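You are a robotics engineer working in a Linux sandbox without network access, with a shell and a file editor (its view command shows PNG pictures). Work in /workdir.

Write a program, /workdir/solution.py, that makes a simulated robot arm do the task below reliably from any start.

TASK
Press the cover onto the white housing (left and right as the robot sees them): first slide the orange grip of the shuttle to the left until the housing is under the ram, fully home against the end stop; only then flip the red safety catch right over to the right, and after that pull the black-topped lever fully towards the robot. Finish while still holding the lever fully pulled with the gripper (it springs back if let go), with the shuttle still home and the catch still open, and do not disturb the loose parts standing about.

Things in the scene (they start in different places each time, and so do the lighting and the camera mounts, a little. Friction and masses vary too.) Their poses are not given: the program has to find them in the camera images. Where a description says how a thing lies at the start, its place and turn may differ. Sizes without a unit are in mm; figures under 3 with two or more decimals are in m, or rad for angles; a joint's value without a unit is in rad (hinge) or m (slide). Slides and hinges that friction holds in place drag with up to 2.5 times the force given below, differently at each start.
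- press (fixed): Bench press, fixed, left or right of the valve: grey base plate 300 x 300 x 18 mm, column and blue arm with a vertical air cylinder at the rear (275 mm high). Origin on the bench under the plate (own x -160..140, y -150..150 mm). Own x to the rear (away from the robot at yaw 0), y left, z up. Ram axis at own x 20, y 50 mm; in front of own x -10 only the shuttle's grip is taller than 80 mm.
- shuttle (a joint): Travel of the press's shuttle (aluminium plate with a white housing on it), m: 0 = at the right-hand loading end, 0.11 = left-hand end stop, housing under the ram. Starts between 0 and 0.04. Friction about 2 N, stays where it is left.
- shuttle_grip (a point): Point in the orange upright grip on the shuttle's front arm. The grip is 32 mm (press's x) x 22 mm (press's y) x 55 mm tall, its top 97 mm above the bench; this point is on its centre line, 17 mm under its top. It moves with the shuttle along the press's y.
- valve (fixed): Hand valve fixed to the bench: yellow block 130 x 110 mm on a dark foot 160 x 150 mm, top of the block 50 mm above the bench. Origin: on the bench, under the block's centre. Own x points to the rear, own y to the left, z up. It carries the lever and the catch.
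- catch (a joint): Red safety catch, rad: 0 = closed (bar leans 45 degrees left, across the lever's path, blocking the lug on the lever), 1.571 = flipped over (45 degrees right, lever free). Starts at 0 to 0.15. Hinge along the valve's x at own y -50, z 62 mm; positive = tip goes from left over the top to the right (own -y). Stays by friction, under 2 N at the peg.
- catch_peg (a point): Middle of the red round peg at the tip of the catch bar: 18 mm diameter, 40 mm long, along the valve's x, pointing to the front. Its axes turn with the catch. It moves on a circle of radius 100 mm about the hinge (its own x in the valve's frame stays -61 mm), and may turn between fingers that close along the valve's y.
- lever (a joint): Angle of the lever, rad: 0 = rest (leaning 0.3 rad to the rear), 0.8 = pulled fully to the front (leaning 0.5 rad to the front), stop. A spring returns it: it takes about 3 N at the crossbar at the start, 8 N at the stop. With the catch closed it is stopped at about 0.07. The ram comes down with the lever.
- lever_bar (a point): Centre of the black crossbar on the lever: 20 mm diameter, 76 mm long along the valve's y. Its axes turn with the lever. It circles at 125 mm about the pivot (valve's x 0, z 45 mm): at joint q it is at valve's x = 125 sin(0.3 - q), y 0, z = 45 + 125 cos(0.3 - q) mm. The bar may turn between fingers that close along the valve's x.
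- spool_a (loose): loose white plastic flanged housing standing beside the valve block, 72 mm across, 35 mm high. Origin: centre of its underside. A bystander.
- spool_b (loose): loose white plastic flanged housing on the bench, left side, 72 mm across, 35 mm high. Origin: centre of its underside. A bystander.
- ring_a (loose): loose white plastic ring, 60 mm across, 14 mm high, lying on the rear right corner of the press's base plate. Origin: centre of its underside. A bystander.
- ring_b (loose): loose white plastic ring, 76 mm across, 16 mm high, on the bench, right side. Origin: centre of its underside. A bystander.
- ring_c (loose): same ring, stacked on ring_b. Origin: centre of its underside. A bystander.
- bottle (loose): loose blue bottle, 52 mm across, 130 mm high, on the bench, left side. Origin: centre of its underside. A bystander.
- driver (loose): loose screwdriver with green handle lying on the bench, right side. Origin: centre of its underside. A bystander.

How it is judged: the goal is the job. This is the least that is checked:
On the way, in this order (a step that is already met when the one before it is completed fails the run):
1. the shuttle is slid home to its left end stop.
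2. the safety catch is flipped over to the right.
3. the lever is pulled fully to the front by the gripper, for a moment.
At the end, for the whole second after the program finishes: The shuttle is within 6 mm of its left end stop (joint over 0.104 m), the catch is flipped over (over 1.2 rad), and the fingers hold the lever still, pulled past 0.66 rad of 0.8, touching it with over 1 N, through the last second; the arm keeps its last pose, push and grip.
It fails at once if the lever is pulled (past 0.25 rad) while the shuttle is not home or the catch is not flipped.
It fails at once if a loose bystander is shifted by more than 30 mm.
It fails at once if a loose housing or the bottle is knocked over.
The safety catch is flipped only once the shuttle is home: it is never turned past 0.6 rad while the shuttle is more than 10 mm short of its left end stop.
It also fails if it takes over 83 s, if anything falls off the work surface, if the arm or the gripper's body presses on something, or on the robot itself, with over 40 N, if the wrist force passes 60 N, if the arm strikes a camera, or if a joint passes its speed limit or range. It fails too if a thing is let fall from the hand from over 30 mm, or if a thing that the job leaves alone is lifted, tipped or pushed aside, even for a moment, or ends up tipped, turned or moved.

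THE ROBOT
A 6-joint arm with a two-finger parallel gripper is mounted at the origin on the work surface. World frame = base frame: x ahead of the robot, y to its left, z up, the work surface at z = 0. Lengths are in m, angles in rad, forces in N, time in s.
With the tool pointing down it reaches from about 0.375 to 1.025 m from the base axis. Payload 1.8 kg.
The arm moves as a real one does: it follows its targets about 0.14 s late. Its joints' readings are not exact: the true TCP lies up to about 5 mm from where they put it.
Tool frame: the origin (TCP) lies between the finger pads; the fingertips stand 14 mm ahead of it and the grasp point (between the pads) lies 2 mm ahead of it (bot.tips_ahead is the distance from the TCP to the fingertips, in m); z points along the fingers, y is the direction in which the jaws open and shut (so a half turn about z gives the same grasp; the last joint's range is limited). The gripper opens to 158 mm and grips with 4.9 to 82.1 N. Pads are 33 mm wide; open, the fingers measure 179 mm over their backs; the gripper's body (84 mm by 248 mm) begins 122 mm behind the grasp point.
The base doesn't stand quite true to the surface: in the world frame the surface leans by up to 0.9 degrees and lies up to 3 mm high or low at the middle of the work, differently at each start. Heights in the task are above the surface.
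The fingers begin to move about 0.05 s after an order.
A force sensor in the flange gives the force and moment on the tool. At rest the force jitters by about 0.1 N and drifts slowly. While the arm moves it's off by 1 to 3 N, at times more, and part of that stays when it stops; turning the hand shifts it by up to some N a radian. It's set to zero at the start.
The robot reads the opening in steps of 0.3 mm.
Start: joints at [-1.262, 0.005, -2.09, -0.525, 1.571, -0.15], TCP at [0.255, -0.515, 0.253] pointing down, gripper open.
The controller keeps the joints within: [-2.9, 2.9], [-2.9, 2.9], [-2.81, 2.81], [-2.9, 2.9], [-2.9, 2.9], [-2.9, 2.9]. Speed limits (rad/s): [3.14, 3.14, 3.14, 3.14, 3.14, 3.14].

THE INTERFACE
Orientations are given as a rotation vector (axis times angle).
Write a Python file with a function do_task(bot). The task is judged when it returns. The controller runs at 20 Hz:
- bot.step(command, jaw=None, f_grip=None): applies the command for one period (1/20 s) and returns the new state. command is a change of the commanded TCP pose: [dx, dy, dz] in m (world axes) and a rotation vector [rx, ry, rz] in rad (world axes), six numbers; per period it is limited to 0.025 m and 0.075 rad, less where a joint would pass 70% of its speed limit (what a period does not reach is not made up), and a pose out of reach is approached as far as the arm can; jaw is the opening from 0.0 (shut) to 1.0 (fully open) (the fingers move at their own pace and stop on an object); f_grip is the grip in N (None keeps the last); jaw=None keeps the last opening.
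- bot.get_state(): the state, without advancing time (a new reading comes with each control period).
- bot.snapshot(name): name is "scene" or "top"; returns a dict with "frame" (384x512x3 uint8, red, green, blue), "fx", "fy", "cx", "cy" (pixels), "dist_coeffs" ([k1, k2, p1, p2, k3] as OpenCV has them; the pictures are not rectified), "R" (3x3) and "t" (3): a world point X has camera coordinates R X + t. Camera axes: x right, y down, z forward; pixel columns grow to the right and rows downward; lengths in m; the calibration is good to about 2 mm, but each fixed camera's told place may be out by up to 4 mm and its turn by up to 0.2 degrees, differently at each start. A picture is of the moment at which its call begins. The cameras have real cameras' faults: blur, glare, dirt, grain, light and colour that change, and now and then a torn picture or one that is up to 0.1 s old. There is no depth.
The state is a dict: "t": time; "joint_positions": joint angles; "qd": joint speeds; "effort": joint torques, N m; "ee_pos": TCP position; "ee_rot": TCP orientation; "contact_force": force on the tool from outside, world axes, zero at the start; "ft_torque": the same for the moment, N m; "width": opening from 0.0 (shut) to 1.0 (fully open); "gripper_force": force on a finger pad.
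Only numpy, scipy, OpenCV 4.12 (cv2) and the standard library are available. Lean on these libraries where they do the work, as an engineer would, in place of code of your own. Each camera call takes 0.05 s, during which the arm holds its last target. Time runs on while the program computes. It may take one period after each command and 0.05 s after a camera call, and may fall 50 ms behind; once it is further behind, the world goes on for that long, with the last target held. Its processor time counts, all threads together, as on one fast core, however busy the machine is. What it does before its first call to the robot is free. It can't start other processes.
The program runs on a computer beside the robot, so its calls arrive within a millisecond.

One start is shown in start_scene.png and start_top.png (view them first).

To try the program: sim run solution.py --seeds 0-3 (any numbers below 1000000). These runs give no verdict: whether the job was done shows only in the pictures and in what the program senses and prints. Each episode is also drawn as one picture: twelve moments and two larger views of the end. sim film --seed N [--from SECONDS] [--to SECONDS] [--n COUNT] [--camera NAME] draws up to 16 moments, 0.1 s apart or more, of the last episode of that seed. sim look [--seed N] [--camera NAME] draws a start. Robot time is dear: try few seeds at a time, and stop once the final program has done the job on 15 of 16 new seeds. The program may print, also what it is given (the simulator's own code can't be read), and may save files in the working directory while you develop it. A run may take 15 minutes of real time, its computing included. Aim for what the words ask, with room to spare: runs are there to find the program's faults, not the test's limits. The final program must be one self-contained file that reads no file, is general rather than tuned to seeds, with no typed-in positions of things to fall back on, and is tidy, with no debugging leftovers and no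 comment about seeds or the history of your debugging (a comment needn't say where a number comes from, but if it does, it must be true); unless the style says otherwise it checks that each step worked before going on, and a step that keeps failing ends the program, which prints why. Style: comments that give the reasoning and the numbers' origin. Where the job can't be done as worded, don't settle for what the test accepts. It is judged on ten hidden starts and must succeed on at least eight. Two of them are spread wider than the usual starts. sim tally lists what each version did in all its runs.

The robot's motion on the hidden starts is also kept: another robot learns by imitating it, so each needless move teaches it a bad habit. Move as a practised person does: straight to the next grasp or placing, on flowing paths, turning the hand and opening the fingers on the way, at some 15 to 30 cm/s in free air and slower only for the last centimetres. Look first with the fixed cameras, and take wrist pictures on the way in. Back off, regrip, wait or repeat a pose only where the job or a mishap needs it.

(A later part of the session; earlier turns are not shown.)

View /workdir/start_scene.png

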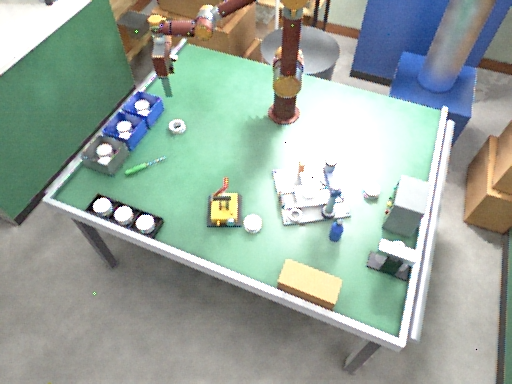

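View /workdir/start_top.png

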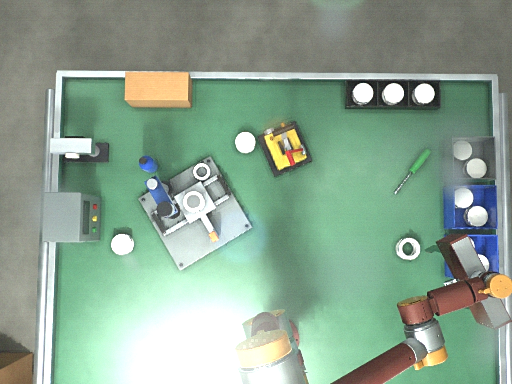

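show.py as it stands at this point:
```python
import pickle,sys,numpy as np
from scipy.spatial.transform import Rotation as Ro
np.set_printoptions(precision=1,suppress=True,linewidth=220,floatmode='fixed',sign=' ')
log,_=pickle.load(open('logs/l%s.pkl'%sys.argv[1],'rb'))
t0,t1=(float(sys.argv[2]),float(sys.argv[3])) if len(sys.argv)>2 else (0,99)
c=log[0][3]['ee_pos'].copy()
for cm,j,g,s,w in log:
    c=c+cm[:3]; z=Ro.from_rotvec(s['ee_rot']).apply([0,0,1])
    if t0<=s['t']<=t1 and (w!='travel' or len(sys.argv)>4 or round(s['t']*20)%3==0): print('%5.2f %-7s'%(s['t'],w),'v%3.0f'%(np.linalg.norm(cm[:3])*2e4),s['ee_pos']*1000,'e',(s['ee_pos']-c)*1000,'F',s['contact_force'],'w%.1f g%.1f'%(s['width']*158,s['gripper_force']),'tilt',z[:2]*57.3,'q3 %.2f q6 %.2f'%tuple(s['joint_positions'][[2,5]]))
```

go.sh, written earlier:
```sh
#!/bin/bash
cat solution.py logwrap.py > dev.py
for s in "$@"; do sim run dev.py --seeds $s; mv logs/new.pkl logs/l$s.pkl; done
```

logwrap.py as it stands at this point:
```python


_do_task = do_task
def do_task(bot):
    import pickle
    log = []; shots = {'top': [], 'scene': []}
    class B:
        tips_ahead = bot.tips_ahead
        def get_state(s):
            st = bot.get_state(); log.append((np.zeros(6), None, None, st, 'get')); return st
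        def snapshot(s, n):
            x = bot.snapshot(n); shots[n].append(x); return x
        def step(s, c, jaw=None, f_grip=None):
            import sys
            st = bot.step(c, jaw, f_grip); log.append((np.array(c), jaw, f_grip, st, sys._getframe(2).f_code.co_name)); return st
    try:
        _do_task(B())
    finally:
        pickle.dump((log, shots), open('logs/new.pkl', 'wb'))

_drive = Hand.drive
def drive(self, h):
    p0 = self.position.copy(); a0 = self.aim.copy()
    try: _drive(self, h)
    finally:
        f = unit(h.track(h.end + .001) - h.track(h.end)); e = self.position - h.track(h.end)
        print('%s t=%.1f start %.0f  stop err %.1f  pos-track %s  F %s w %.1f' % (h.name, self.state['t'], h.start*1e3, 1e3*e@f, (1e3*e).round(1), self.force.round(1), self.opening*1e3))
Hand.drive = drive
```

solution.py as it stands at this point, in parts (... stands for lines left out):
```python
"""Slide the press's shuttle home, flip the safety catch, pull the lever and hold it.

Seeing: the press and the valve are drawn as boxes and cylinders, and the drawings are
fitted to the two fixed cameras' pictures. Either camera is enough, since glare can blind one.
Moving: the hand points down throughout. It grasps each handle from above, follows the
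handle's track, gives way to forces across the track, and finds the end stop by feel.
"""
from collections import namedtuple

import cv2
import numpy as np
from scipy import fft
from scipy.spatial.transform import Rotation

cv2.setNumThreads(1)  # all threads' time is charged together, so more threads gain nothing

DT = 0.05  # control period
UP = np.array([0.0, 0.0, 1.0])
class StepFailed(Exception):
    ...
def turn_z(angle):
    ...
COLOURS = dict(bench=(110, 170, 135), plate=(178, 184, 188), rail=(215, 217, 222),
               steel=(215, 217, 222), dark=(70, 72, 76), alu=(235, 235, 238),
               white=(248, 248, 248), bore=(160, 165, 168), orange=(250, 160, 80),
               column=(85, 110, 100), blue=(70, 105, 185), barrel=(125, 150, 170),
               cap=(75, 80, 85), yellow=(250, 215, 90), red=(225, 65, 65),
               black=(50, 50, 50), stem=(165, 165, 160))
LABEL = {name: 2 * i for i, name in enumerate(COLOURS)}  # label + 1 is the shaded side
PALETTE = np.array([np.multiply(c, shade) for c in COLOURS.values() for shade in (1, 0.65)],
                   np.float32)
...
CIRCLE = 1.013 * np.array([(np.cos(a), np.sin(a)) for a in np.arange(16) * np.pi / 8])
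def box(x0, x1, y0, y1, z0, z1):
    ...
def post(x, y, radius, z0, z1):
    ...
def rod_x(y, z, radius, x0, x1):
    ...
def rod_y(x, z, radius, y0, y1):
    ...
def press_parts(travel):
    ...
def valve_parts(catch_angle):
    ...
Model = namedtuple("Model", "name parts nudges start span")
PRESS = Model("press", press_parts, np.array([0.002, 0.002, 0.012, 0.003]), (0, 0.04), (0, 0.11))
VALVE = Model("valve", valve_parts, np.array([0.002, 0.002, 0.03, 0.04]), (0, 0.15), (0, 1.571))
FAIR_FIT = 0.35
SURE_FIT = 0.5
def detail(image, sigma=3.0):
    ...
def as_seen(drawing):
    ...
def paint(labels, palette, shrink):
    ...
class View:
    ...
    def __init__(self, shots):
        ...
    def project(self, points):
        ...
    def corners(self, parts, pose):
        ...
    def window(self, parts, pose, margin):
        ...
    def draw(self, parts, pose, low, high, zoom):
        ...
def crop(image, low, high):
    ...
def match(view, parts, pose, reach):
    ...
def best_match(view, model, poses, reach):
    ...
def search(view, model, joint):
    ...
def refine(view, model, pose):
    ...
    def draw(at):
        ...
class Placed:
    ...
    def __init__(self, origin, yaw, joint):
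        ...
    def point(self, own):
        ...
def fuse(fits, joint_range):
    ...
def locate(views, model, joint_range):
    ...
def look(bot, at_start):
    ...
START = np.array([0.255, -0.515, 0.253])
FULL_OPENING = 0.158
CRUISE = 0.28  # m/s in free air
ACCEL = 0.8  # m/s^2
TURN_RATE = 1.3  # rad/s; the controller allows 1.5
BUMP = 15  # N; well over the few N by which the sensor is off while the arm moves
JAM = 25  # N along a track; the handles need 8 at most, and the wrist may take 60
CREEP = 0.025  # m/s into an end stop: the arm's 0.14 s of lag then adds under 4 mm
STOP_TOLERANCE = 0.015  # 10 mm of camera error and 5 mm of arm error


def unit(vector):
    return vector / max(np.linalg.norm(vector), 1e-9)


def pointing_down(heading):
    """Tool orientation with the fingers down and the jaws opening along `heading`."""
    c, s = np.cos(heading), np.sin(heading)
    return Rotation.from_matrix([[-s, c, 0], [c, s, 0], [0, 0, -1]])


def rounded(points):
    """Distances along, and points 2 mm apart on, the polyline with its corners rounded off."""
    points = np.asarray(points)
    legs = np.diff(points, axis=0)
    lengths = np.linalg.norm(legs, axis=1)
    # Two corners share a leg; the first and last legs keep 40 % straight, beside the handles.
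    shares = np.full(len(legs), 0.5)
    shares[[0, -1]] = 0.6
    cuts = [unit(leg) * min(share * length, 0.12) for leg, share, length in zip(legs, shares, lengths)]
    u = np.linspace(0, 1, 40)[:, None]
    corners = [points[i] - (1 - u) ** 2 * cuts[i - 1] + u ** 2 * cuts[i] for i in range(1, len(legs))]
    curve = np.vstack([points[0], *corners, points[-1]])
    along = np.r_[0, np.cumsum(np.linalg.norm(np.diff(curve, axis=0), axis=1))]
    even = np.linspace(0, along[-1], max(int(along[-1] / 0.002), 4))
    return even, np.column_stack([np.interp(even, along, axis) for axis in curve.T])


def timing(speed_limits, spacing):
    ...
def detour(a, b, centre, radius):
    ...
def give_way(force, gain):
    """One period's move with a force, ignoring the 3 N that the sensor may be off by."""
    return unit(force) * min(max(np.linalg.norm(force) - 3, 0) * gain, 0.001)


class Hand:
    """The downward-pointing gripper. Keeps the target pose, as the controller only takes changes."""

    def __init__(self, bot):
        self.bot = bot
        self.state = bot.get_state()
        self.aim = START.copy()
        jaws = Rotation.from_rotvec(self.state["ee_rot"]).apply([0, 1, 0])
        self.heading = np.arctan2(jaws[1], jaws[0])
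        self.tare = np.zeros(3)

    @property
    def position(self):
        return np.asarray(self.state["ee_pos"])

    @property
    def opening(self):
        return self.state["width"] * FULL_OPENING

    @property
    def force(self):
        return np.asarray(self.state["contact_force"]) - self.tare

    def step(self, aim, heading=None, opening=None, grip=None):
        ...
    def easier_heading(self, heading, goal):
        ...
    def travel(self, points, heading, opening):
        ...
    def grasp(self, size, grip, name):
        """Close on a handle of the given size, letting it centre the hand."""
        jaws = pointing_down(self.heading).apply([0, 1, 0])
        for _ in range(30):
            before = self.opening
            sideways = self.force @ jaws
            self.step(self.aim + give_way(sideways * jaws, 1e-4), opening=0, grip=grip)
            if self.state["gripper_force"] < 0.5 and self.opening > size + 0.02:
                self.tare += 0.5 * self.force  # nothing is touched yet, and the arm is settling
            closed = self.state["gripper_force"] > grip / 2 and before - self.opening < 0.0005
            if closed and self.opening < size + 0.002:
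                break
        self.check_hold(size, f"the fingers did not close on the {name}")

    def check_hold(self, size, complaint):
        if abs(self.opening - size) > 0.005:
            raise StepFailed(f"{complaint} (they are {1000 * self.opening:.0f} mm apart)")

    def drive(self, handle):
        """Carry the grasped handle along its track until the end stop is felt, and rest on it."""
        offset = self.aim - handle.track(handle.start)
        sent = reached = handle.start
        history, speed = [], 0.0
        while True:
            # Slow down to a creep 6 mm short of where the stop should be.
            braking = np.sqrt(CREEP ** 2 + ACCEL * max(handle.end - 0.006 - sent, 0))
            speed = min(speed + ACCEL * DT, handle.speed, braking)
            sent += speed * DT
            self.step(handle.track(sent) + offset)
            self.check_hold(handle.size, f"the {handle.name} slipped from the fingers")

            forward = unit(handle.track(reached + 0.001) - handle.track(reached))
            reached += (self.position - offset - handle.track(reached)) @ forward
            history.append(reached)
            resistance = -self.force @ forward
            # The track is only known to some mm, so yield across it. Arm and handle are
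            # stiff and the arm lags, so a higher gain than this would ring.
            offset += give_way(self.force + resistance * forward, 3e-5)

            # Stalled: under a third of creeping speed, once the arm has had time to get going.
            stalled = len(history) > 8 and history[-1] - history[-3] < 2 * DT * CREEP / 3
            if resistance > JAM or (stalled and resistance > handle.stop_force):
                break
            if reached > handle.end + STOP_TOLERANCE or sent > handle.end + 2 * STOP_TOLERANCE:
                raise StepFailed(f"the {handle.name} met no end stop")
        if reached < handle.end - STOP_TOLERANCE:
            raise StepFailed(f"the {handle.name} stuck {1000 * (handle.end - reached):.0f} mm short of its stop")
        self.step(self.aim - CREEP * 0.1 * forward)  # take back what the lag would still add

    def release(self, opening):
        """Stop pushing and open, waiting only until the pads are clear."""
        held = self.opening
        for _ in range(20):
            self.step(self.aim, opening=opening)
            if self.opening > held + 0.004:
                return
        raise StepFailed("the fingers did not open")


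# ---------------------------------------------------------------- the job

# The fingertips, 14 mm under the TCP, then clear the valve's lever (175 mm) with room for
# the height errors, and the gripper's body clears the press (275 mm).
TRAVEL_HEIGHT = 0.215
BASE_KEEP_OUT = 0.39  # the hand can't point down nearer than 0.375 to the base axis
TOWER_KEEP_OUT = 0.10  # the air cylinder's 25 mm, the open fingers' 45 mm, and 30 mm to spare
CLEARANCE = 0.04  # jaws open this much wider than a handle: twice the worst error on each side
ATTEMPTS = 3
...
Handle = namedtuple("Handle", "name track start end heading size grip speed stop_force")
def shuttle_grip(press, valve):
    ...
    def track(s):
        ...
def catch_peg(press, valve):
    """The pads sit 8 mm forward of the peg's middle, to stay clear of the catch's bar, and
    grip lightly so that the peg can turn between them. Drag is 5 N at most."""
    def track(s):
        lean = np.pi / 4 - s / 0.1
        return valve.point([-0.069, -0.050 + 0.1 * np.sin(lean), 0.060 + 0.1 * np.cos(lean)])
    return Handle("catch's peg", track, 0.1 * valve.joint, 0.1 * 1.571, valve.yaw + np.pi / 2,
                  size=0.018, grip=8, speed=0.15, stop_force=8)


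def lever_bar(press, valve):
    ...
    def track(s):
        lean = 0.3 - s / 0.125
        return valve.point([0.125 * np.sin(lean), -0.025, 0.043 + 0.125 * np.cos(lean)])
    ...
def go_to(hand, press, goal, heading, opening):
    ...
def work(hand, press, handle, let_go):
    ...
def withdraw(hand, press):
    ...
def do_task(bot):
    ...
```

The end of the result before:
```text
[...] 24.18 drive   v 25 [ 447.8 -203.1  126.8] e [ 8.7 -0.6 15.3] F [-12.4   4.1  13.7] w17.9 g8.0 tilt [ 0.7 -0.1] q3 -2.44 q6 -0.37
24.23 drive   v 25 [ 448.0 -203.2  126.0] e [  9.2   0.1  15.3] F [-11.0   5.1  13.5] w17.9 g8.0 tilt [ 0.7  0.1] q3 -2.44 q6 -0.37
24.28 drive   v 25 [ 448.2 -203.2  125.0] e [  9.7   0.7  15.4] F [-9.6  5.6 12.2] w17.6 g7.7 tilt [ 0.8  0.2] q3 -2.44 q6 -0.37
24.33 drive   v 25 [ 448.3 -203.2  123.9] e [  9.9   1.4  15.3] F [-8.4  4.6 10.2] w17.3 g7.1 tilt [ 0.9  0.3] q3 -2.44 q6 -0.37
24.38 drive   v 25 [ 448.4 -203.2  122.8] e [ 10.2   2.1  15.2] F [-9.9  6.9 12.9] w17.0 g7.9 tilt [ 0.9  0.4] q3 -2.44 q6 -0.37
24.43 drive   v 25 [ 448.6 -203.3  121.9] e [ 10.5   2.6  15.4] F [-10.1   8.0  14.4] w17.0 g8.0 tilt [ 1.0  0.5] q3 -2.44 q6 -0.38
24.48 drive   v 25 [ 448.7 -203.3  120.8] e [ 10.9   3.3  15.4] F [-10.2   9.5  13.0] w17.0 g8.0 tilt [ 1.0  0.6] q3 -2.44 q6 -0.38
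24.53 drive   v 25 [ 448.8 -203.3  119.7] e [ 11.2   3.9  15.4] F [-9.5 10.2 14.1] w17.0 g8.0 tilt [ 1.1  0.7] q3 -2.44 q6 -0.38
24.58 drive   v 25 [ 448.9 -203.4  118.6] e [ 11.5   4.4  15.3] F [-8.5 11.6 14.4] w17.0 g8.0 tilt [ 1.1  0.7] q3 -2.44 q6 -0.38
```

```bash
cd /workdir; python3 - <<'E'
s=open('move_part.py').read()
a=s.index("    def drive("); b=s.index("# ---------------------------------------------------------------- the job")
s=s[:a]+'''    def drive(self, handle):
        """Carry the grasped handle along its track until its end stop is felt.

        Progress and resistance are taken along the jaws, since in the other directions the
        pads can slide on the handle. Returns how far beyond the expected place the stop was.
        """
        end = handle.track(handle.end)
        push = self.jaws * np.sign(self.jaws @ (handle.track(handle.end) - handle.track(0)))
        offset = self.aim - handle.track(handle.start)
        sent, speed = handle.start, 0.0
        for period in count():
            # Slow down to a creep 6 mm short of where the stop should be.
            braking = np.sqrt(CREEP ** 2 + ACCEL * max(handle.end - 0.006 - sent, 0))
            speed = min(speed + ACCEL * DT, handle.speed, braking)
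            sent += speed * DT
            before = self.position
            self.step(handle.track(sent) + offset)
            self.check_hold(handle.size, f"the {handle.name} slipped from the fingers")
            beyond = (self.position - end) @ push
            resistance = -self.force @ push
            # The arm needs some periods to get going; after that, standing still means a stop.
            stalled = period > 6 and (self.position - before) @ push < CREEP / 3 * DT
            if resistance > JAM or (stalled and resistance > handle.stop_force):
                break
            if beyond > STOP_TOLERANCE or sent > handle.end + 3 * STOP_TOLERANCE:
                raise StepFailed(f"the {handle.name} met no end stop")
            # The track is only known to some mm, so yield to the pads' friction. Arm and
            # handle are stiff and the arm lags, so a much higher gain would ring.
            offset += give_way(self.force + resistance * push, 3e-5)
        if beyond < -STOP_TOLERANCE:
            raise StepFailed(f"the {handle.name} stuck {-1000 * beyond:.0f} mm short of its stop")
        return beyond * push

    def release(self, opening):
        """Stop pushing, so that the arm doesn't spring on, and open until the pads are clear."""
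        rest, held = self.position, self.opening
        for _ in range(20):
            self.step(rest, opening=opening)
            if self.opening > held + 0.004:
                return
        raise StepFailed("the fingers did not open")


'''+s[b:]
s=s.replace('''    @property
    def force(self):''','''    @property
    def jaws(self):
        return np.array([np.cos(self.heading), np.sin(self.heading), 0])

    @property
    def force(self):''')
s=s.replace('''        jaws = pointing_down(self.heading).apply([0, 1, 0])
''','').replace('''            sideways = self.force @ jaws
            self.step(self.aim + give_way(sideways * jaws, 1e-4), opening=0, grip=grip)''','''            self.step(self.aim + give_way(self.force @ self.jaws * self.jaws, 1e-4), opening=0, grip=grip)''')
a=s.index("def pointing_down"); b=s.index("def rounded")
s=s[:a]+s[b:]
s=s.replace("0.060 + 0.1 * np.cos(lean)","0.055 + 0.1 * np.cos(lean)").replace("size=0.018, grip=8, speed=0.15, stop_force=8","size=0.018, grip=6, speed=0.15, stop_force=7")
s=s.replace("0.043 + 0.125","0.042 + 0.125")
open('move_part.py','w').write(s)
s=open('see_part.py').read()
s=s.replace("from collections import namedtuple\n","from collections import namedtuple\nfrom itertools import count\n")
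open('see_part.py','w').write(s)
s=open('logwrap.py').read()
s=s.replace("try: _drive(self, h)","try: return _drive(self, h)").replace("f = unit(h.track(h.end + .001) - h.track(h.end))","f = self.jaws*np.sign(self.jaws@(h.track(h.end)-h.track(0)))")
open('logwrap.py','w').write(s)
E
cat see_part.py move_part.py > solution.py; ./go.sh 0; python3 show.py 0 5.5 6.2;  python3 show.py 0 8.6 99
```

```text
seed 0: ran (16.18 s, 0.28 s of it while the program computed)
  peaks (forces smoothed over 0.04 s; joint_speed as a share of its limit): {'wrist_N': 22.61, 'joint_speed': 0.49}
  printed:
    shuttle's grip t=5.7 start 5  stop err -5.0  pos-track [ 0.9 -5.1  0.9]  F [ -1.8 -12.4  15.7] w 22.1
    catch's peg t=10.7 start 16  stop err 6.2  pos-track [ 0.1 -6.4 -6.4]  F [-4.   8.6 11. ] w 17.0
    lever's crossbar t=14.6 start 3  stop err -1.4  pos-track [1.5 0.4 4.2]  F [14.1 -5.8  2.8] w 21.2
    Shuttle home, catch open, lever held at its stop.
seed 0 drawn, picture: /workdir/pics/film_19_0.png
1 run
 5.53 drive   v 25 [ 428.2  344.5   83.1] e [  2.3 -12.6   8.9] F [-6.5 -6.6  2.4] w22.1 g7.9 tilt [ 0.1 -0.0] q3 -2.32 q6 0.60
 5.58 drive   v 25 [ 428.4  347.0   83.1] e [  2.4 -11.3   8.9] F [-6.9 -6.5  2.5] w22.1 g7.9 tilt [ 0.1 -0.1] q3 -2.32 q6 0.60
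 5.63 drive   v 25 [ 428.5  348.8   83.1] e [  2.4 -10.8   8.8] F [-6.8 -6.3  1.9] w22.1 g8.0 tilt [ 0.1 -0.1] q3 -2.31 q6 0.61
 5.68 drive   v 25 [ 428.6  349.9   83.1] e [  2.3 -10.9   8.7] F [ -9.4 -10.3   8.4] w22.1 g8.0 tilt [ 0.1 -0.2] q3 -2.31 q6 0.61
 5.73 drive   v 25 [ 428.6  349.9   83.0] e [  2.2 -12.1   8.4] F [-12.0 -14.9  13.8] w22.1 g7.9 tilt [ 0.1 -0.3] q3 -2.31 q6 0.61
 5.78 release v122 [ 428.7  350.0   82.8] e [ 1.8 -6.0  9.1] F [-12.9 -16.8  13.6] w22.1 g7.9 tilt [ 0.1 -0.5] q3 -2.31 q6 0.61
 5.83 release v  0 [ 427.4  353.3   82.4] e [ 0.6 -2.8  8.8] F [-5.3 -5.0 -1.9] w28.8 g0.7 tilt [-0.2  0.1] q3 -2.31 q6 0.61
 5.98 travel  v101 [ 426.4  354.2   82.2] e [-0.5 -1.8 -0.5] F [-7.1 -2.8 -0.0] w55.8 g0.0 tilt [-0.4  0.3] q3 -2.31 q6 0.61
 6.13 travel  v220 [ 421.7  350.6   89.5] e [ -5.1  -5.4 -20.1] F [-11.0  -4.6  -3.7] w57.9 g0.0 tilt [-0.9 -0.2] q3 -2.31 q6 0.61
 8.63 grasp   v  0 [477.0 -69.9 138.5] e [ 2.0 -5.0  9.8] F [-9.0 -2.3 -2.4] w39.4 g0.0 tilt [-0.0  0.1] q3 -2.44 q6 -0.09
 8.68 grasp   v  0 [477.2 -70.3 138.4] e [ 2.2 -5.4  9.6] F [-8.9 -1.1 -1.9] w25.5 g0.4 tilt [ 0.0  0.1] q3 -2.44 q6 -0.09
 8.73 grasp   v  0 [476.9 -71.5 138.2] e [ 1.8 -6.6  9.4] F [-9.9 -2.7  0.4] w17.9 g5.5 tilt [-0.0 -0.1] q3 -2.44 q6 -0.09
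 8.78 grasp   v  0 [476.9 -71.5 138.1] e [ 1.9 -6.5  9.4] F [-9.2 -1.6 -1.4] w17.9 g6.0 tilt [-0.0 -0.1] q3 -2.44 q6 -0.09
 8.83 drive   v 40 [477.0 -71.4 138.1] e [ 2.3 -4.9  8.2] F [-11.0  -1.0   0.6] w17.9 g6.0 tilt [-0.0 -0.0] q3 -2.44 q6 -0.09
 8.88 drive   v 80 [476.9 -71.4 138.1] e [ 3.1 -1.6  5.9] F [-10.3  -0.2  -0.5] w17.9 g6.0 tilt [ 0.0  0.0] q3 -2.44 q6 -0.09
 8.93 drive   v120 [477.0 -71.5 138.0] e [ 4.3  3.3  2.8] F [-12.3   2.7   2.0] w17.9 g6.0 tilt [ 0.1  0.2] q3 -2.44 q6 -0.09
 8.98 drive   v151 [476.7 -72.1 138.5] e [ 5.7  9.2 -0.1] F [-9.2  4.7  1.8] w17.9 g6.0 tilt [ 0.1  0.5] q3 -2.44 q6 -0.10
 9.03 drive   v150 [476.2 -74.6 140.6] e [ 6.8 13.5 -0.9] F [-9.3  5.8  6.2] w17.9 g6.0 tilt [ 0.2  0.7] q3 -2.44 q6 -0.11
 9.08 drive   v151 [475.3 -77.9 143.3] e [ 7.7 17.1 -0.7] F [-11.1   8.8   8.9] w17.9 g6.0 tilt [ 0.4  1.0] q3 -2.44 q6 -0.12
 9.13 drive   v151 [474.1 -84.3 146.4] e [  8.3  17.7   0.4] F [-8.7  7.4  8.7] w17.9 g6.0 tilt [ 0.4  0.8] q3 -2.44 q6 -0.13
 9.18 drive   v151 [472.6 -92.4 149.4] e [  8.5  16.8   2.0] F [-10.2   3.7   8.8] w17.9 g6.0 tilt [ 0.4  0.6] q3 -2.43 q6 -0.15
 9.23 drive   v150 [470.9 -99.4 151.6] e [  8.6  17.1   3.3] F [-10.3   5.1   6.8] w17.9 g6.0 tilt [ 0.4  0.5] q3 -2.43 q6 -0.16
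 9.28 drive   v150 [ 469.0 -107.1  153.5] e [  8.6  16.6   4.8] F [-9.2  2.9  6.7] w17.9 g6.0 tilt [ 0.4  0.4] q3 -2.43 q6 -0.18
 9.33 drive   v150 [ 466.9 -115.3  154.7] e [  8.3  15.7   6.3] F [-7.0  0.8  2.6] w17.9 g6.0 tilt [ 0.4  0.3] q3 -2.43 q6 -0.19
 9.38 drive   v150 [ 465.0 -122.7  155.1] e [  8.1  15.6   7.7] F [-6.2  0.0  1.1] w17.9 g6.0 tilt [ 0.3  0.3] q3 -2.43 q6 -0.21
 9.43 drive   v150 [ 463.1 -129.9  155.1] e [  7.9  15.4   9.3] F [-5.3  0.7  0.7] w17.6 g5.9 tilt [ 0.3  0.3] q3 -2.43 q6 -0.22
 9.48 drive   v150 [ 461.0 -137.1  155.0] e [  7.5  15.2  11.3] F [-4.1 -1.0 -1.6] w17.6 g6.0 tilt [ 0.3  0.3] q3 -2.43 q6 -0.24
 9.53 drive   v150 [ 459.1 -143.9  154.7] e [  7.2  15.2  13.6] F [-4.0 -0.2 -0.5] w17.9 g6.0 tilt [ 0.3  0.3] q3 -2.43 q6 -0.25
 9.58 drive   v150 [ 456.9 -151.2  153.2] e [  6.6  14.6  15.3] F [-4.1 -0.6  0.2] w17.6 g5.9 tilt [ 0.2  0.3] q3 -2.43 q6 -0.27
 9.63 drive   v144 [ 454.9 -158.7  150.9] e [  6.0  13.2  16.4] F [-4.2 -1.2 -0.8] w17.6 g6.0 tilt [ 0.1  0.2] q3 -2.43 q6 -0.28
 9.68 drive   v122 [ 453.2 -165.6  148.1] e [  5.4  11.3  16.9] F [-5.4 -0.4 -1.9] w17.3 g6.0 tilt [ 0.0  0.2] q3 -2.43 q6 -0.30
 9.73 drive   v101 [ 451.7 -172.2  144.8] e [  4.8   8.7  16.6] F [-7.6  0.7 -2.6] w17.0 g6.1 tilt [-0.0  0.2] q3 -2.43 q6 -0.31
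 9.78 drive   v 78 [ 450.2 -178.6  141.7] e [  4.0   5.3  16.0] F [-10.2   0.5  -2.3] w17.0 g6.1 tilt [-0.1  0.1] q3 -2.43 q6 -0.32
 9.83 drive   v 55 [ 449.0 -183.6  138.7] e [  3.4   2.3  14.7] F [-10.3   1.1  -1.6] w17.0 g6.1 tilt [-0.2  0.1] q3 -2.43 q6 -0.33
 9.88 drive   v 28 [ 448.2 -187.4  136.0] e [ 2.8 -0.6 13.0] F [-11.4  -0.2  -2.0] w17.0 g6.0 tilt [-0.2  0.1] q3 -2.43 q6 -0.34
 9.93 drive   v 25 [ 447.5 -190.2  134.0] e [ 2.3 -2.5 11.8] F [-11.8   0.7  -1.9] w17.0 g6.0 tilt [-0.2  0.0] q3 -2.43 q6 -0.34
 9.98 drive   v 25 [ 447.1 -192.1  132.5] e [ 2.1 -3.4 11.2] F [-11.8   0.8  -1.9] w17.0 g6.0 tilt [-0.2  0.0] q3 -2.43 q6 -0.34
10.03 drive   v 25 [ 446.8 -193.4  131.5] e [ 2.1 -3.9 11.0] F [-11.5   2.1  -2.4] w17.0 g6.0 tilt [-0.1  0.0] q3 -2.43 q6 -0.35
10.08 drive   v 25 [ 446.6 -194.5  130.6] e [ 2.1 -4.1 11.0] F [-11.2   2.1  -1.3] w17.0 g6.0 tilt [-0.1 -0.0] q3 -2.44 q6 -0.35
10.13 drive   v 25 [ 446.4 -195.4  129.8] e [ 2.1 -4.2 11.1] F [-10.6   1.7  -1.7] w17.0 g6.0 tilt [-0.1 -0.0] q3 -2.44 q6 -0.35
10.18 drive   v 25 [ 446.2 -196.3  129.0] e [ 2.1 -4.3 11.2] F [-11.4   1.6  -1.3] w17.0 g6.0 tilt [-0.1 -0.0] q3 -2.44 q6 -0.35
10.23 drive   v 25 [ 446.0 -197.3  128.1] e [ 2.1 -4.4 11.2] F [-12.3   1.2  -1.0] w17.0 g6.0 tilt [-0.1 -0.1] q3 -2.44 q6 -0.36
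10.28 drive   v 25 [ 445.8 -198.1  127.3] e [ 2.2 -4.4 11.3] F [-11.7   0.6  -1.1] w17.0 g6.0 tilt [-0.1 -0.1] q3 -2.44 q6 -0.36
10.33 drive   v 25 [ 445.7 -199.0  126.4] e [ 2.2 -4.5 11.4] F [-11.5   0.8  -1.0] w17.0 g6.0 tilt [-0.1 -0.1] q3 -2.44 q6 -0.36
10.38 drive   v 25 [ 445.5 -199.9  125.5] e [ 2.2 -4.6 11.4] F [-12.4   0.9  -0.8] w17.0 g6.0 tilt [-0.1 -0.1] q3 -2.44 q6 -0.36
10.43 drive   v 25 [ 445.3 -200.8  124.6] e [ 2.3 -4.7 11.5] F [-11.7   1.0  -0.8] w17.0 g6.0 tilt [-0.1 -0.1] q3 -2.44 q6 -0.36
10.48 drive   v 25 [ 445.1 -201.7  123.7] e [ 2.3 -4.8 11.5] F [-11.4   1.2  -0.6] w17.0 g6.0 tilt [-0.1 -0.1] q3 -2.44 q6 -0.36
10.53 drive   v 25 [ 445.1 -202.4  122.9] e [ 2.5 -4.8 11.7] F [-15.6   3.5   6.8] w17.0 g6.0 tilt [-0.0 -0.1] q3 -2.44 q6 -0.37
10.58 drive   v 22 [ 445.6 -202.5  122.5] e [ 3.3 -4.2 12.0] F [-15.6   5.3   7.8] w17.0 g6.0 tilt [ 0.1 -0.0] q3 -2.44 q6 -0.37
10.63 drive   v 22 [ 446.1 -202.7  121.8] e [ 4.2 -3.7 12.1] F [-13.7   5.1   8.2] w17.0 g6.0 tilt [ 0.2  0.1] q3 -2.44 q6 -0.37
10.68 drive   v 22 [ 446.5 -202.8  121.2] e [ 4.9 -3.1 12.2] F [-13.0   6.8   8.8] w17.0 g6.0 tilt [ 0.3  0.2] q3 -2.44 q6 -0.37
10.73 release v105 [ 446.9 -202.9  120.5] e [ 2.1 -6.2  8.7] F [-12.9   7.1   8.4] w17.0 g6.0 tilt [ 0.4  0.2] q3 -2.44 q6 -0.37
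10.78 release v  0 [ 445.7 -205.3  120.1] e [ 0.9 -8.6  8.2] F [-9.7 -2.9 -1.9] w23.7 g0.0 tilt [ 0.2 -0.1] q3 -2.44 q6 -0.37
10.93 travel  v100 [ 444.8 -205.5  119.9] e [-0.0 -8.8 -1.0] F [-9.0 -3.4 -3.0] w56.4 g0.0 tilt [ 0.0 -0.1] q3 -2.44 q6 -0.37
11.08 travel  v220 [ 443.2 -204.4  129.6] e [ -1.6  -7.7 -18.2] F [-9.4 -3.7 -4.7] w59.7 g0.0 tilt [-0.4  0.2] q3 -2.43 q6 -0.36
11.23 travel  v181 [ 445.1 -204.6  157.9] e [ -5.6 -11.5 -20.9] F [-9.9  0.0 -1.9] w60.0 g0.0 tilt [-0.2  0.1] q3 -2.40 q6 -0.26
11.38 travel  v131 [ 454.1 -201.4  187.0] e [ -9.2 -16.1  -7.1] F [-7.3 -1.3 -0.9] w60.0 g0.0 tilt [ 0.1 -0.1] q3 -2.35 q6 -0.07
11.53 travel  v113 [ 465.6 -193.6  201.5] e [-11.3 -16.7   0.1] F [-5.0 -0.7 -1.8] w60.0 g0.0 tilt [ 0.1 -0.1] q3 -2.32 q6 0.15
11.68 travel  v109 [ 479.6 -185.4  211.4] e [-11.1 -16.9   6.8] F [-2.1 -0.9  1.2] w60.0 g0.0 tilt [ 0.3 -0.2] q3 -2.29 q6 0.37
11.83 travel  v116 [ 492.8 -176.8  214.3] e [-12.3 -17.2   8.7] F [-2.0 -0.7 -2.1] w60.0 g0.0 tilt [ 0.3 -0.2] q3 -2.26 q6 0.59
11.98 travel  v139 [ 507.5 -167.9  215.2] e [-14.2 -18.4  10.2] F [ 1.6 -1.0 -1.1] w60.0 g0.0 tilt [ 0.3 -0.2] q3 -2.24 q6 0.82
12.13 travel  v205 [ 524.1 -157.2  213.9] e [-19.9 -21.4  12.7] F [ 2.6 -1.7 -2.3] w60.0 g0.0 tilt [ 0.1 -0.1] q3 -2.21 q6 1.04
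12.28 travel  v154 [ 545.3 -143.0  207.6] e [-18.5 -19.4  19.5] F [ 5.1 -1.4 -1.8] w60.0 g0.0 tilt [-0.2  0.1] q3 -2.17 q6 1.26
12.43 travel  v 98 [ 562.0 -133.0  194.3] e [ -5.4 -11.5  22.5] F [ 6.1 -1.4 -0.7] w60.0 g0.0 tilt [-0.2  0.1] q3 -2.16 q6 1.40
12.58 travel  v 63 [ 569.1 -131.4  181.8] e [  1.7 -10.0  21.0] F [ 6.5 -2.7 -1.0] w60.0 g0.0 tilt [ 0.1 -0.1] q3 -2.16 q6 1.43
12.73 travel  v 23 [ 569.2 -129.7  170.1] e [ 1.7 -8.2 15.0] F [ 4.8 -3.4 -1.7] w60.0 g0.0 tilt [-0.0 -0.0] q3 -2.17 q6 1.44
12.83 grasp   v  0 [ 568.9 -128.8  165.5] e [ 1.5 -7.3 10.8] F [ 5.5 -3.1 -1.4] w60.0 g0.0 tilt [-0.1  0.0] q3 -2.18 q6 1.44
12.88 grasp   v  0 [ 569.2 -128.6  164.7] e [ 1.8 -7.2 10.0] F [ 5.5 -3.1 -1.4] w53.4 g0.0 tilt [-0.0 -0.0] q3 -2.18 q6 1.44
12.93 grasp   v  0 [ 569.5 -128.4  164.5] e [ 2.0 -7.0  9.7] F [ 5.5 -3.4 -1.5] w41.5 g0.0 tilt [ 0.0 -0.0] q3 -2.18 q6 1.44
12.98 grasp   v  0 [ 569.7 -128.3  164.4] e [ 2.2 -6.9  9.7] F [ 5.7 -3.7 -1.0] w27.6 g0.0 tilt [ 0.0 -0.0] q3 -2.18 q6 1.44
13.03 grasp   v  0 [ 570.6 -128.5  165.1] e [ 3.2 -7.0 10.4] F [ 7.3 -3.8 -4.2] w19.7 g17.6 tilt [ 0.2 -0.1] q3 -2.18 q6 1.44
13.08 grasp   v  0 [ 570.5 -128.5  165.1] e [ 3.1 -7.0 10.4] F [ 7.7 -3.7 -2.8] w19.7 g14.8 tilt [ 0.2 -0.1] q3 -2.18 q6 1.44
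13.13 drive   v 40 [ 570.6 -128.5  165.1] e [ 5.1 -7.5  9.8] F [ 7.6 -3.9 -1.3] w19.7 g14.8 tilt [ 0.2 -0.1] q3 -2.18 q6 1.44
13.18 drive   v 80 [ 570.5 -128.5  165.1] e [ 8.8 -8.4  8.9] F [ 8.3 -3.9  0.9] w19.7 g14.8 tilt [ 0.2 -0.1] q3 -2.18 q6 1.44
13.23 drive   v120 [ 570.2 -128.4  165.2] e [14.1 -9.7  7.7] F [11.2 -5.0  3.7] w19.7 g14.8 tilt [ 0.3 -0.1] q3 -2.18 q6 1.44
13.28 drive   v120 [ 568.3 -127.9  165.8] e [ 18.0 -10.6   7.4] F [13.2 -7.0  2.5] w19.7 g15.0 tilt [ 0.3 -0.1] q3 -2.18 q6 1.44
13.33 drive   v120 [ 564.5 -126.9  167.1] e [ 20.0 -11.0   8.0] F [11.9 -7.1  3.4] w19.7 g15.0 tilt [ 0.4 -0.3] q3 -2.19 q6 1.44
13.38 drive   v120 [ 559.9 -125.8  168.5] e [ 21.2 -11.2   8.9] F [12.7 -8.3  3.1] w19.7 g15.0 tilt [ 0.4 -0.4] q3 -2.20 q6 1.44
13.43 drive   v120 [ 554.8 -124.5  169.8] e [ 22.0 -11.3  10.1] F [11.0 -8.9  5.5] w19.7 g15.0 tilt [ 0.4 -0.5] q3 -2.22 q6 1.44
13.48 drive   v120 [ 549.4 -123.2  170.8] e [ 22.5 -11.3  11.2] F [10.3 -8.9  5.1] w19.7 g15.0 tilt [ 0.4 -0.6] q3 -2.23 q6 1.44
13.53 drive   v120 [ 544.0 -121.8  171.6] e [ 22.9 -11.3  12.3] F [11.4 -8.2  4.2] w19.7 g15.0 tilt [ 0.5 -0.6] q3 -2.24 q6 1.44
13.58 drive   v120 [ 538.3 -120.3  171.8] e [ 23.0 -11.1  13.3] F [ 11.8 -10.1   5.4] w19.7 g15.0 tilt [ 0.5 -0.6] q3 -2.26 q6 1.43
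13.63 drive   v120 [ 532.5 -118.7  171.7] e [ 22.9 -10.8  14.1] F [ 10.5 -10.1   4.4] w19.7 g15.0 tilt [ 0.5 -0.6] q3 -2.27 q6 1.43
13.68 drive   v120 [ 526.7 -117.2  171.2] e [ 22.8 -10.6  14.8] F [12.0 -9.0  5.6] w19.7 g15.0 tilt [ 0.5 -0.6] q3 -2.28 q6 1.43
13.73 drive   v119 [ 520.9 -115.7  170.4] e [ 22.7 -10.3  15.6] F [11.2 -8.6  5.6] w19.7 g15.0 tilt [ 0.5 -0.6] q3 -2.30 q6 1.43
13.78 drive   v119 [ 515.2 -114.2  169.4] e [ 22.5 -10.1  16.3] F [11.1 -8.6  6.3] w19.7 g15.0 tilt [ 0.5 -0.5] q3 -2.31 q6 1.43
13.83 drive   v104 [ 509.5 -112.7  168.0] e [21.6 -9.7 16.7] F [ 9.9 -9.3  5.3] w19.7 g15.0 tilt [ 0.5 -0.5] q3 -2.33 q6 1.43
13.88 drive   v 82 [ 504.0 -111.2  166.5] e [19.8 -9.0 16.7] F [10.1 -8.3  4.7] w19.7 g15.0 tilt [ 0.5 -0.5] q3 -2.34 q6 1.42
13.93 drive   v 58 [ 499.0 -109.9  164.8] e [17.4 -8.3 16.2] F [ 9.0 -8.3  6.5] w19.7 g15.9 tilt [ 0.5 -0.5] q3 -2.36 q6 1.42
13.98 drive   v 33 [ 495.3 -109.0  163.7] e [15.2 -7.6 15.6] F [11.7 -8.0  6.0] w20.0 g16.7 tilt [ 0.6 -0.5] q3 -2.37 q6 1.42
14.03 drive   v 24 [ 492.4 -108.3  162.8] e [13.4 -7.1 15.1] F [11.8 -7.2  5.3] w20.0 g17.3 tilt [ 0.7 -0.4] q3 -2.38 q6 1.42
14.08 drive   v 24 [ 490.2 -107.7  162.0] e [12.3 -6.8 14.8] F [12.0 -7.2  6.5] w20.3 g17.5 tilt [ 0.7 -0.4] q3 -2.38 q6 1.42
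14.13 drive   v 24 [ 488.6 -107.3  161.5] e [11.8 -6.6 14.7] F [12.6 -7.3  5.0] w20.6 g17.4 tilt [ 0.7 -0.4] q3 -2.39 q6 1.42
14.18 drive   v 24 [ 487.3 -107.0  161.0] e [11.6 -6.5 14.7] F [12.7 -7.3  6.0] w20.6 g17.6 tilt [ 0.7 -0.4] q3 -2.39 q6 1.42
14.23 drive   v 24 [ 486.2 -106.7  160.5] e [11.5 -6.4 14.7] F [12.2 -7.3  5.8] w20.9 g17.6 tilt [ 0.7 -0.4] q3 -2.39 q6 1.42
14.28 drive   v 24 [ 485.1 -106.5  160.1] e [11.5 -6.4 14.7] F [12.6 -7.2  5.6] w20.9 g17.7 tilt [ 0.8 -0.4] q3 -2.40 q6 1.42
14.33 drive   v 24 [ 484.1 -106.2  159.7] e [11.6 -6.4 14.8] F [12.7 -7.1  6.0] w20.9 g17.7 tilt [ 0.8 -0.4] q3 -2.40 q6 1.42
14.38 drive   v 24 [ 483.1 -106.0  159.3] e [11.6 -6.3 14.9] F [12.8 -7.7  6.0] w21.2 g17.8 tilt [ 0.8 -0.4] q3 -2.40 q6 1.42
14.43 drive   v 24 [ 482.1 -105.7  158.8] e [11.6 -6.3 15.0] F [12.8 -7.4  5.3] w21.2 g17.9 tilt [ 0.8 -0.4] q3 -2.41 q6 1.42
14.48 drive   v 24 [ 481.1 -105.5  158.4] e [11.7 -6.3 15.1] F [12.6 -6.8  6.6] w21.2 g17.9 tilt [ 0.8 -0.4] q3 -2.41 q6 1.42
14.53 drive   v 24 [ 480.1 -105.2  157.9] e [11.7 -6.2 15.1] F [13.0 -6.6  7.1] w21.5 g18.0 tilt [ 0.8 -0.4] q3 -2.41 q6 1.41
14.58 drive   v 23 [ 479.5 -105.1  157.7] e [12.2 -6.3 15.4] F [15.7 -7.3  4.3] w21.5 g17.2 tilt [ 0.9 -0.4] q3 -2.41 q6 1.41
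14.63 drive   v 24 [ 479.3 -105.1  157.7] e [13.0 -6.5 16.1] F [19.6 -9.0  1.4] w21.2 g16.0 tilt [ 1.0 -0.4] q3 -2.42 q6 1.41
14.68 work    v  0 [ 479.2 -105.0  157.8] e [12.9 -6.4 16.1] F [23.1 -8.8 -1.6] w21.2 g14.7 tilt [ 1.1 -0.4] q3 -2.42 q6 1.41
14.73 work    v  0 [ 479.1 -105.0  157.8] e [12.8 -6.4 16.2] F [25.5 -9.7 -2.5] w21.2 g14.2 tilt [ 1.2 -0.4] q3 -2.42 q6 1.41
14.78 work    v  0 [ 479.0 -105.0  157.8] e [12.7 -6.4 16.2] F [26.6 -9.9 -3.3] w21.2 g13.8 tilt [ 1.3 -0.4] q3 -2.42 q6 1.41
14.83 work    v  0 [ 479.0 -105.0  157.8] e [12.7 -6.4 16.2] F [ 26.8 -10.2  -3.8] w21.2 g13.7 tilt [ 1.3 -0.4] q3 -2.42 q6 1.41
14.88 work    v  0 [ 479.0 -105.0  157.8] e [12.7 -6.4 16.2] F [ 27.2 -10.2  -4.1] w21.2 g13.7 tilt [ 1.3 -0.4] q3 -2.42 q6 1.41
```

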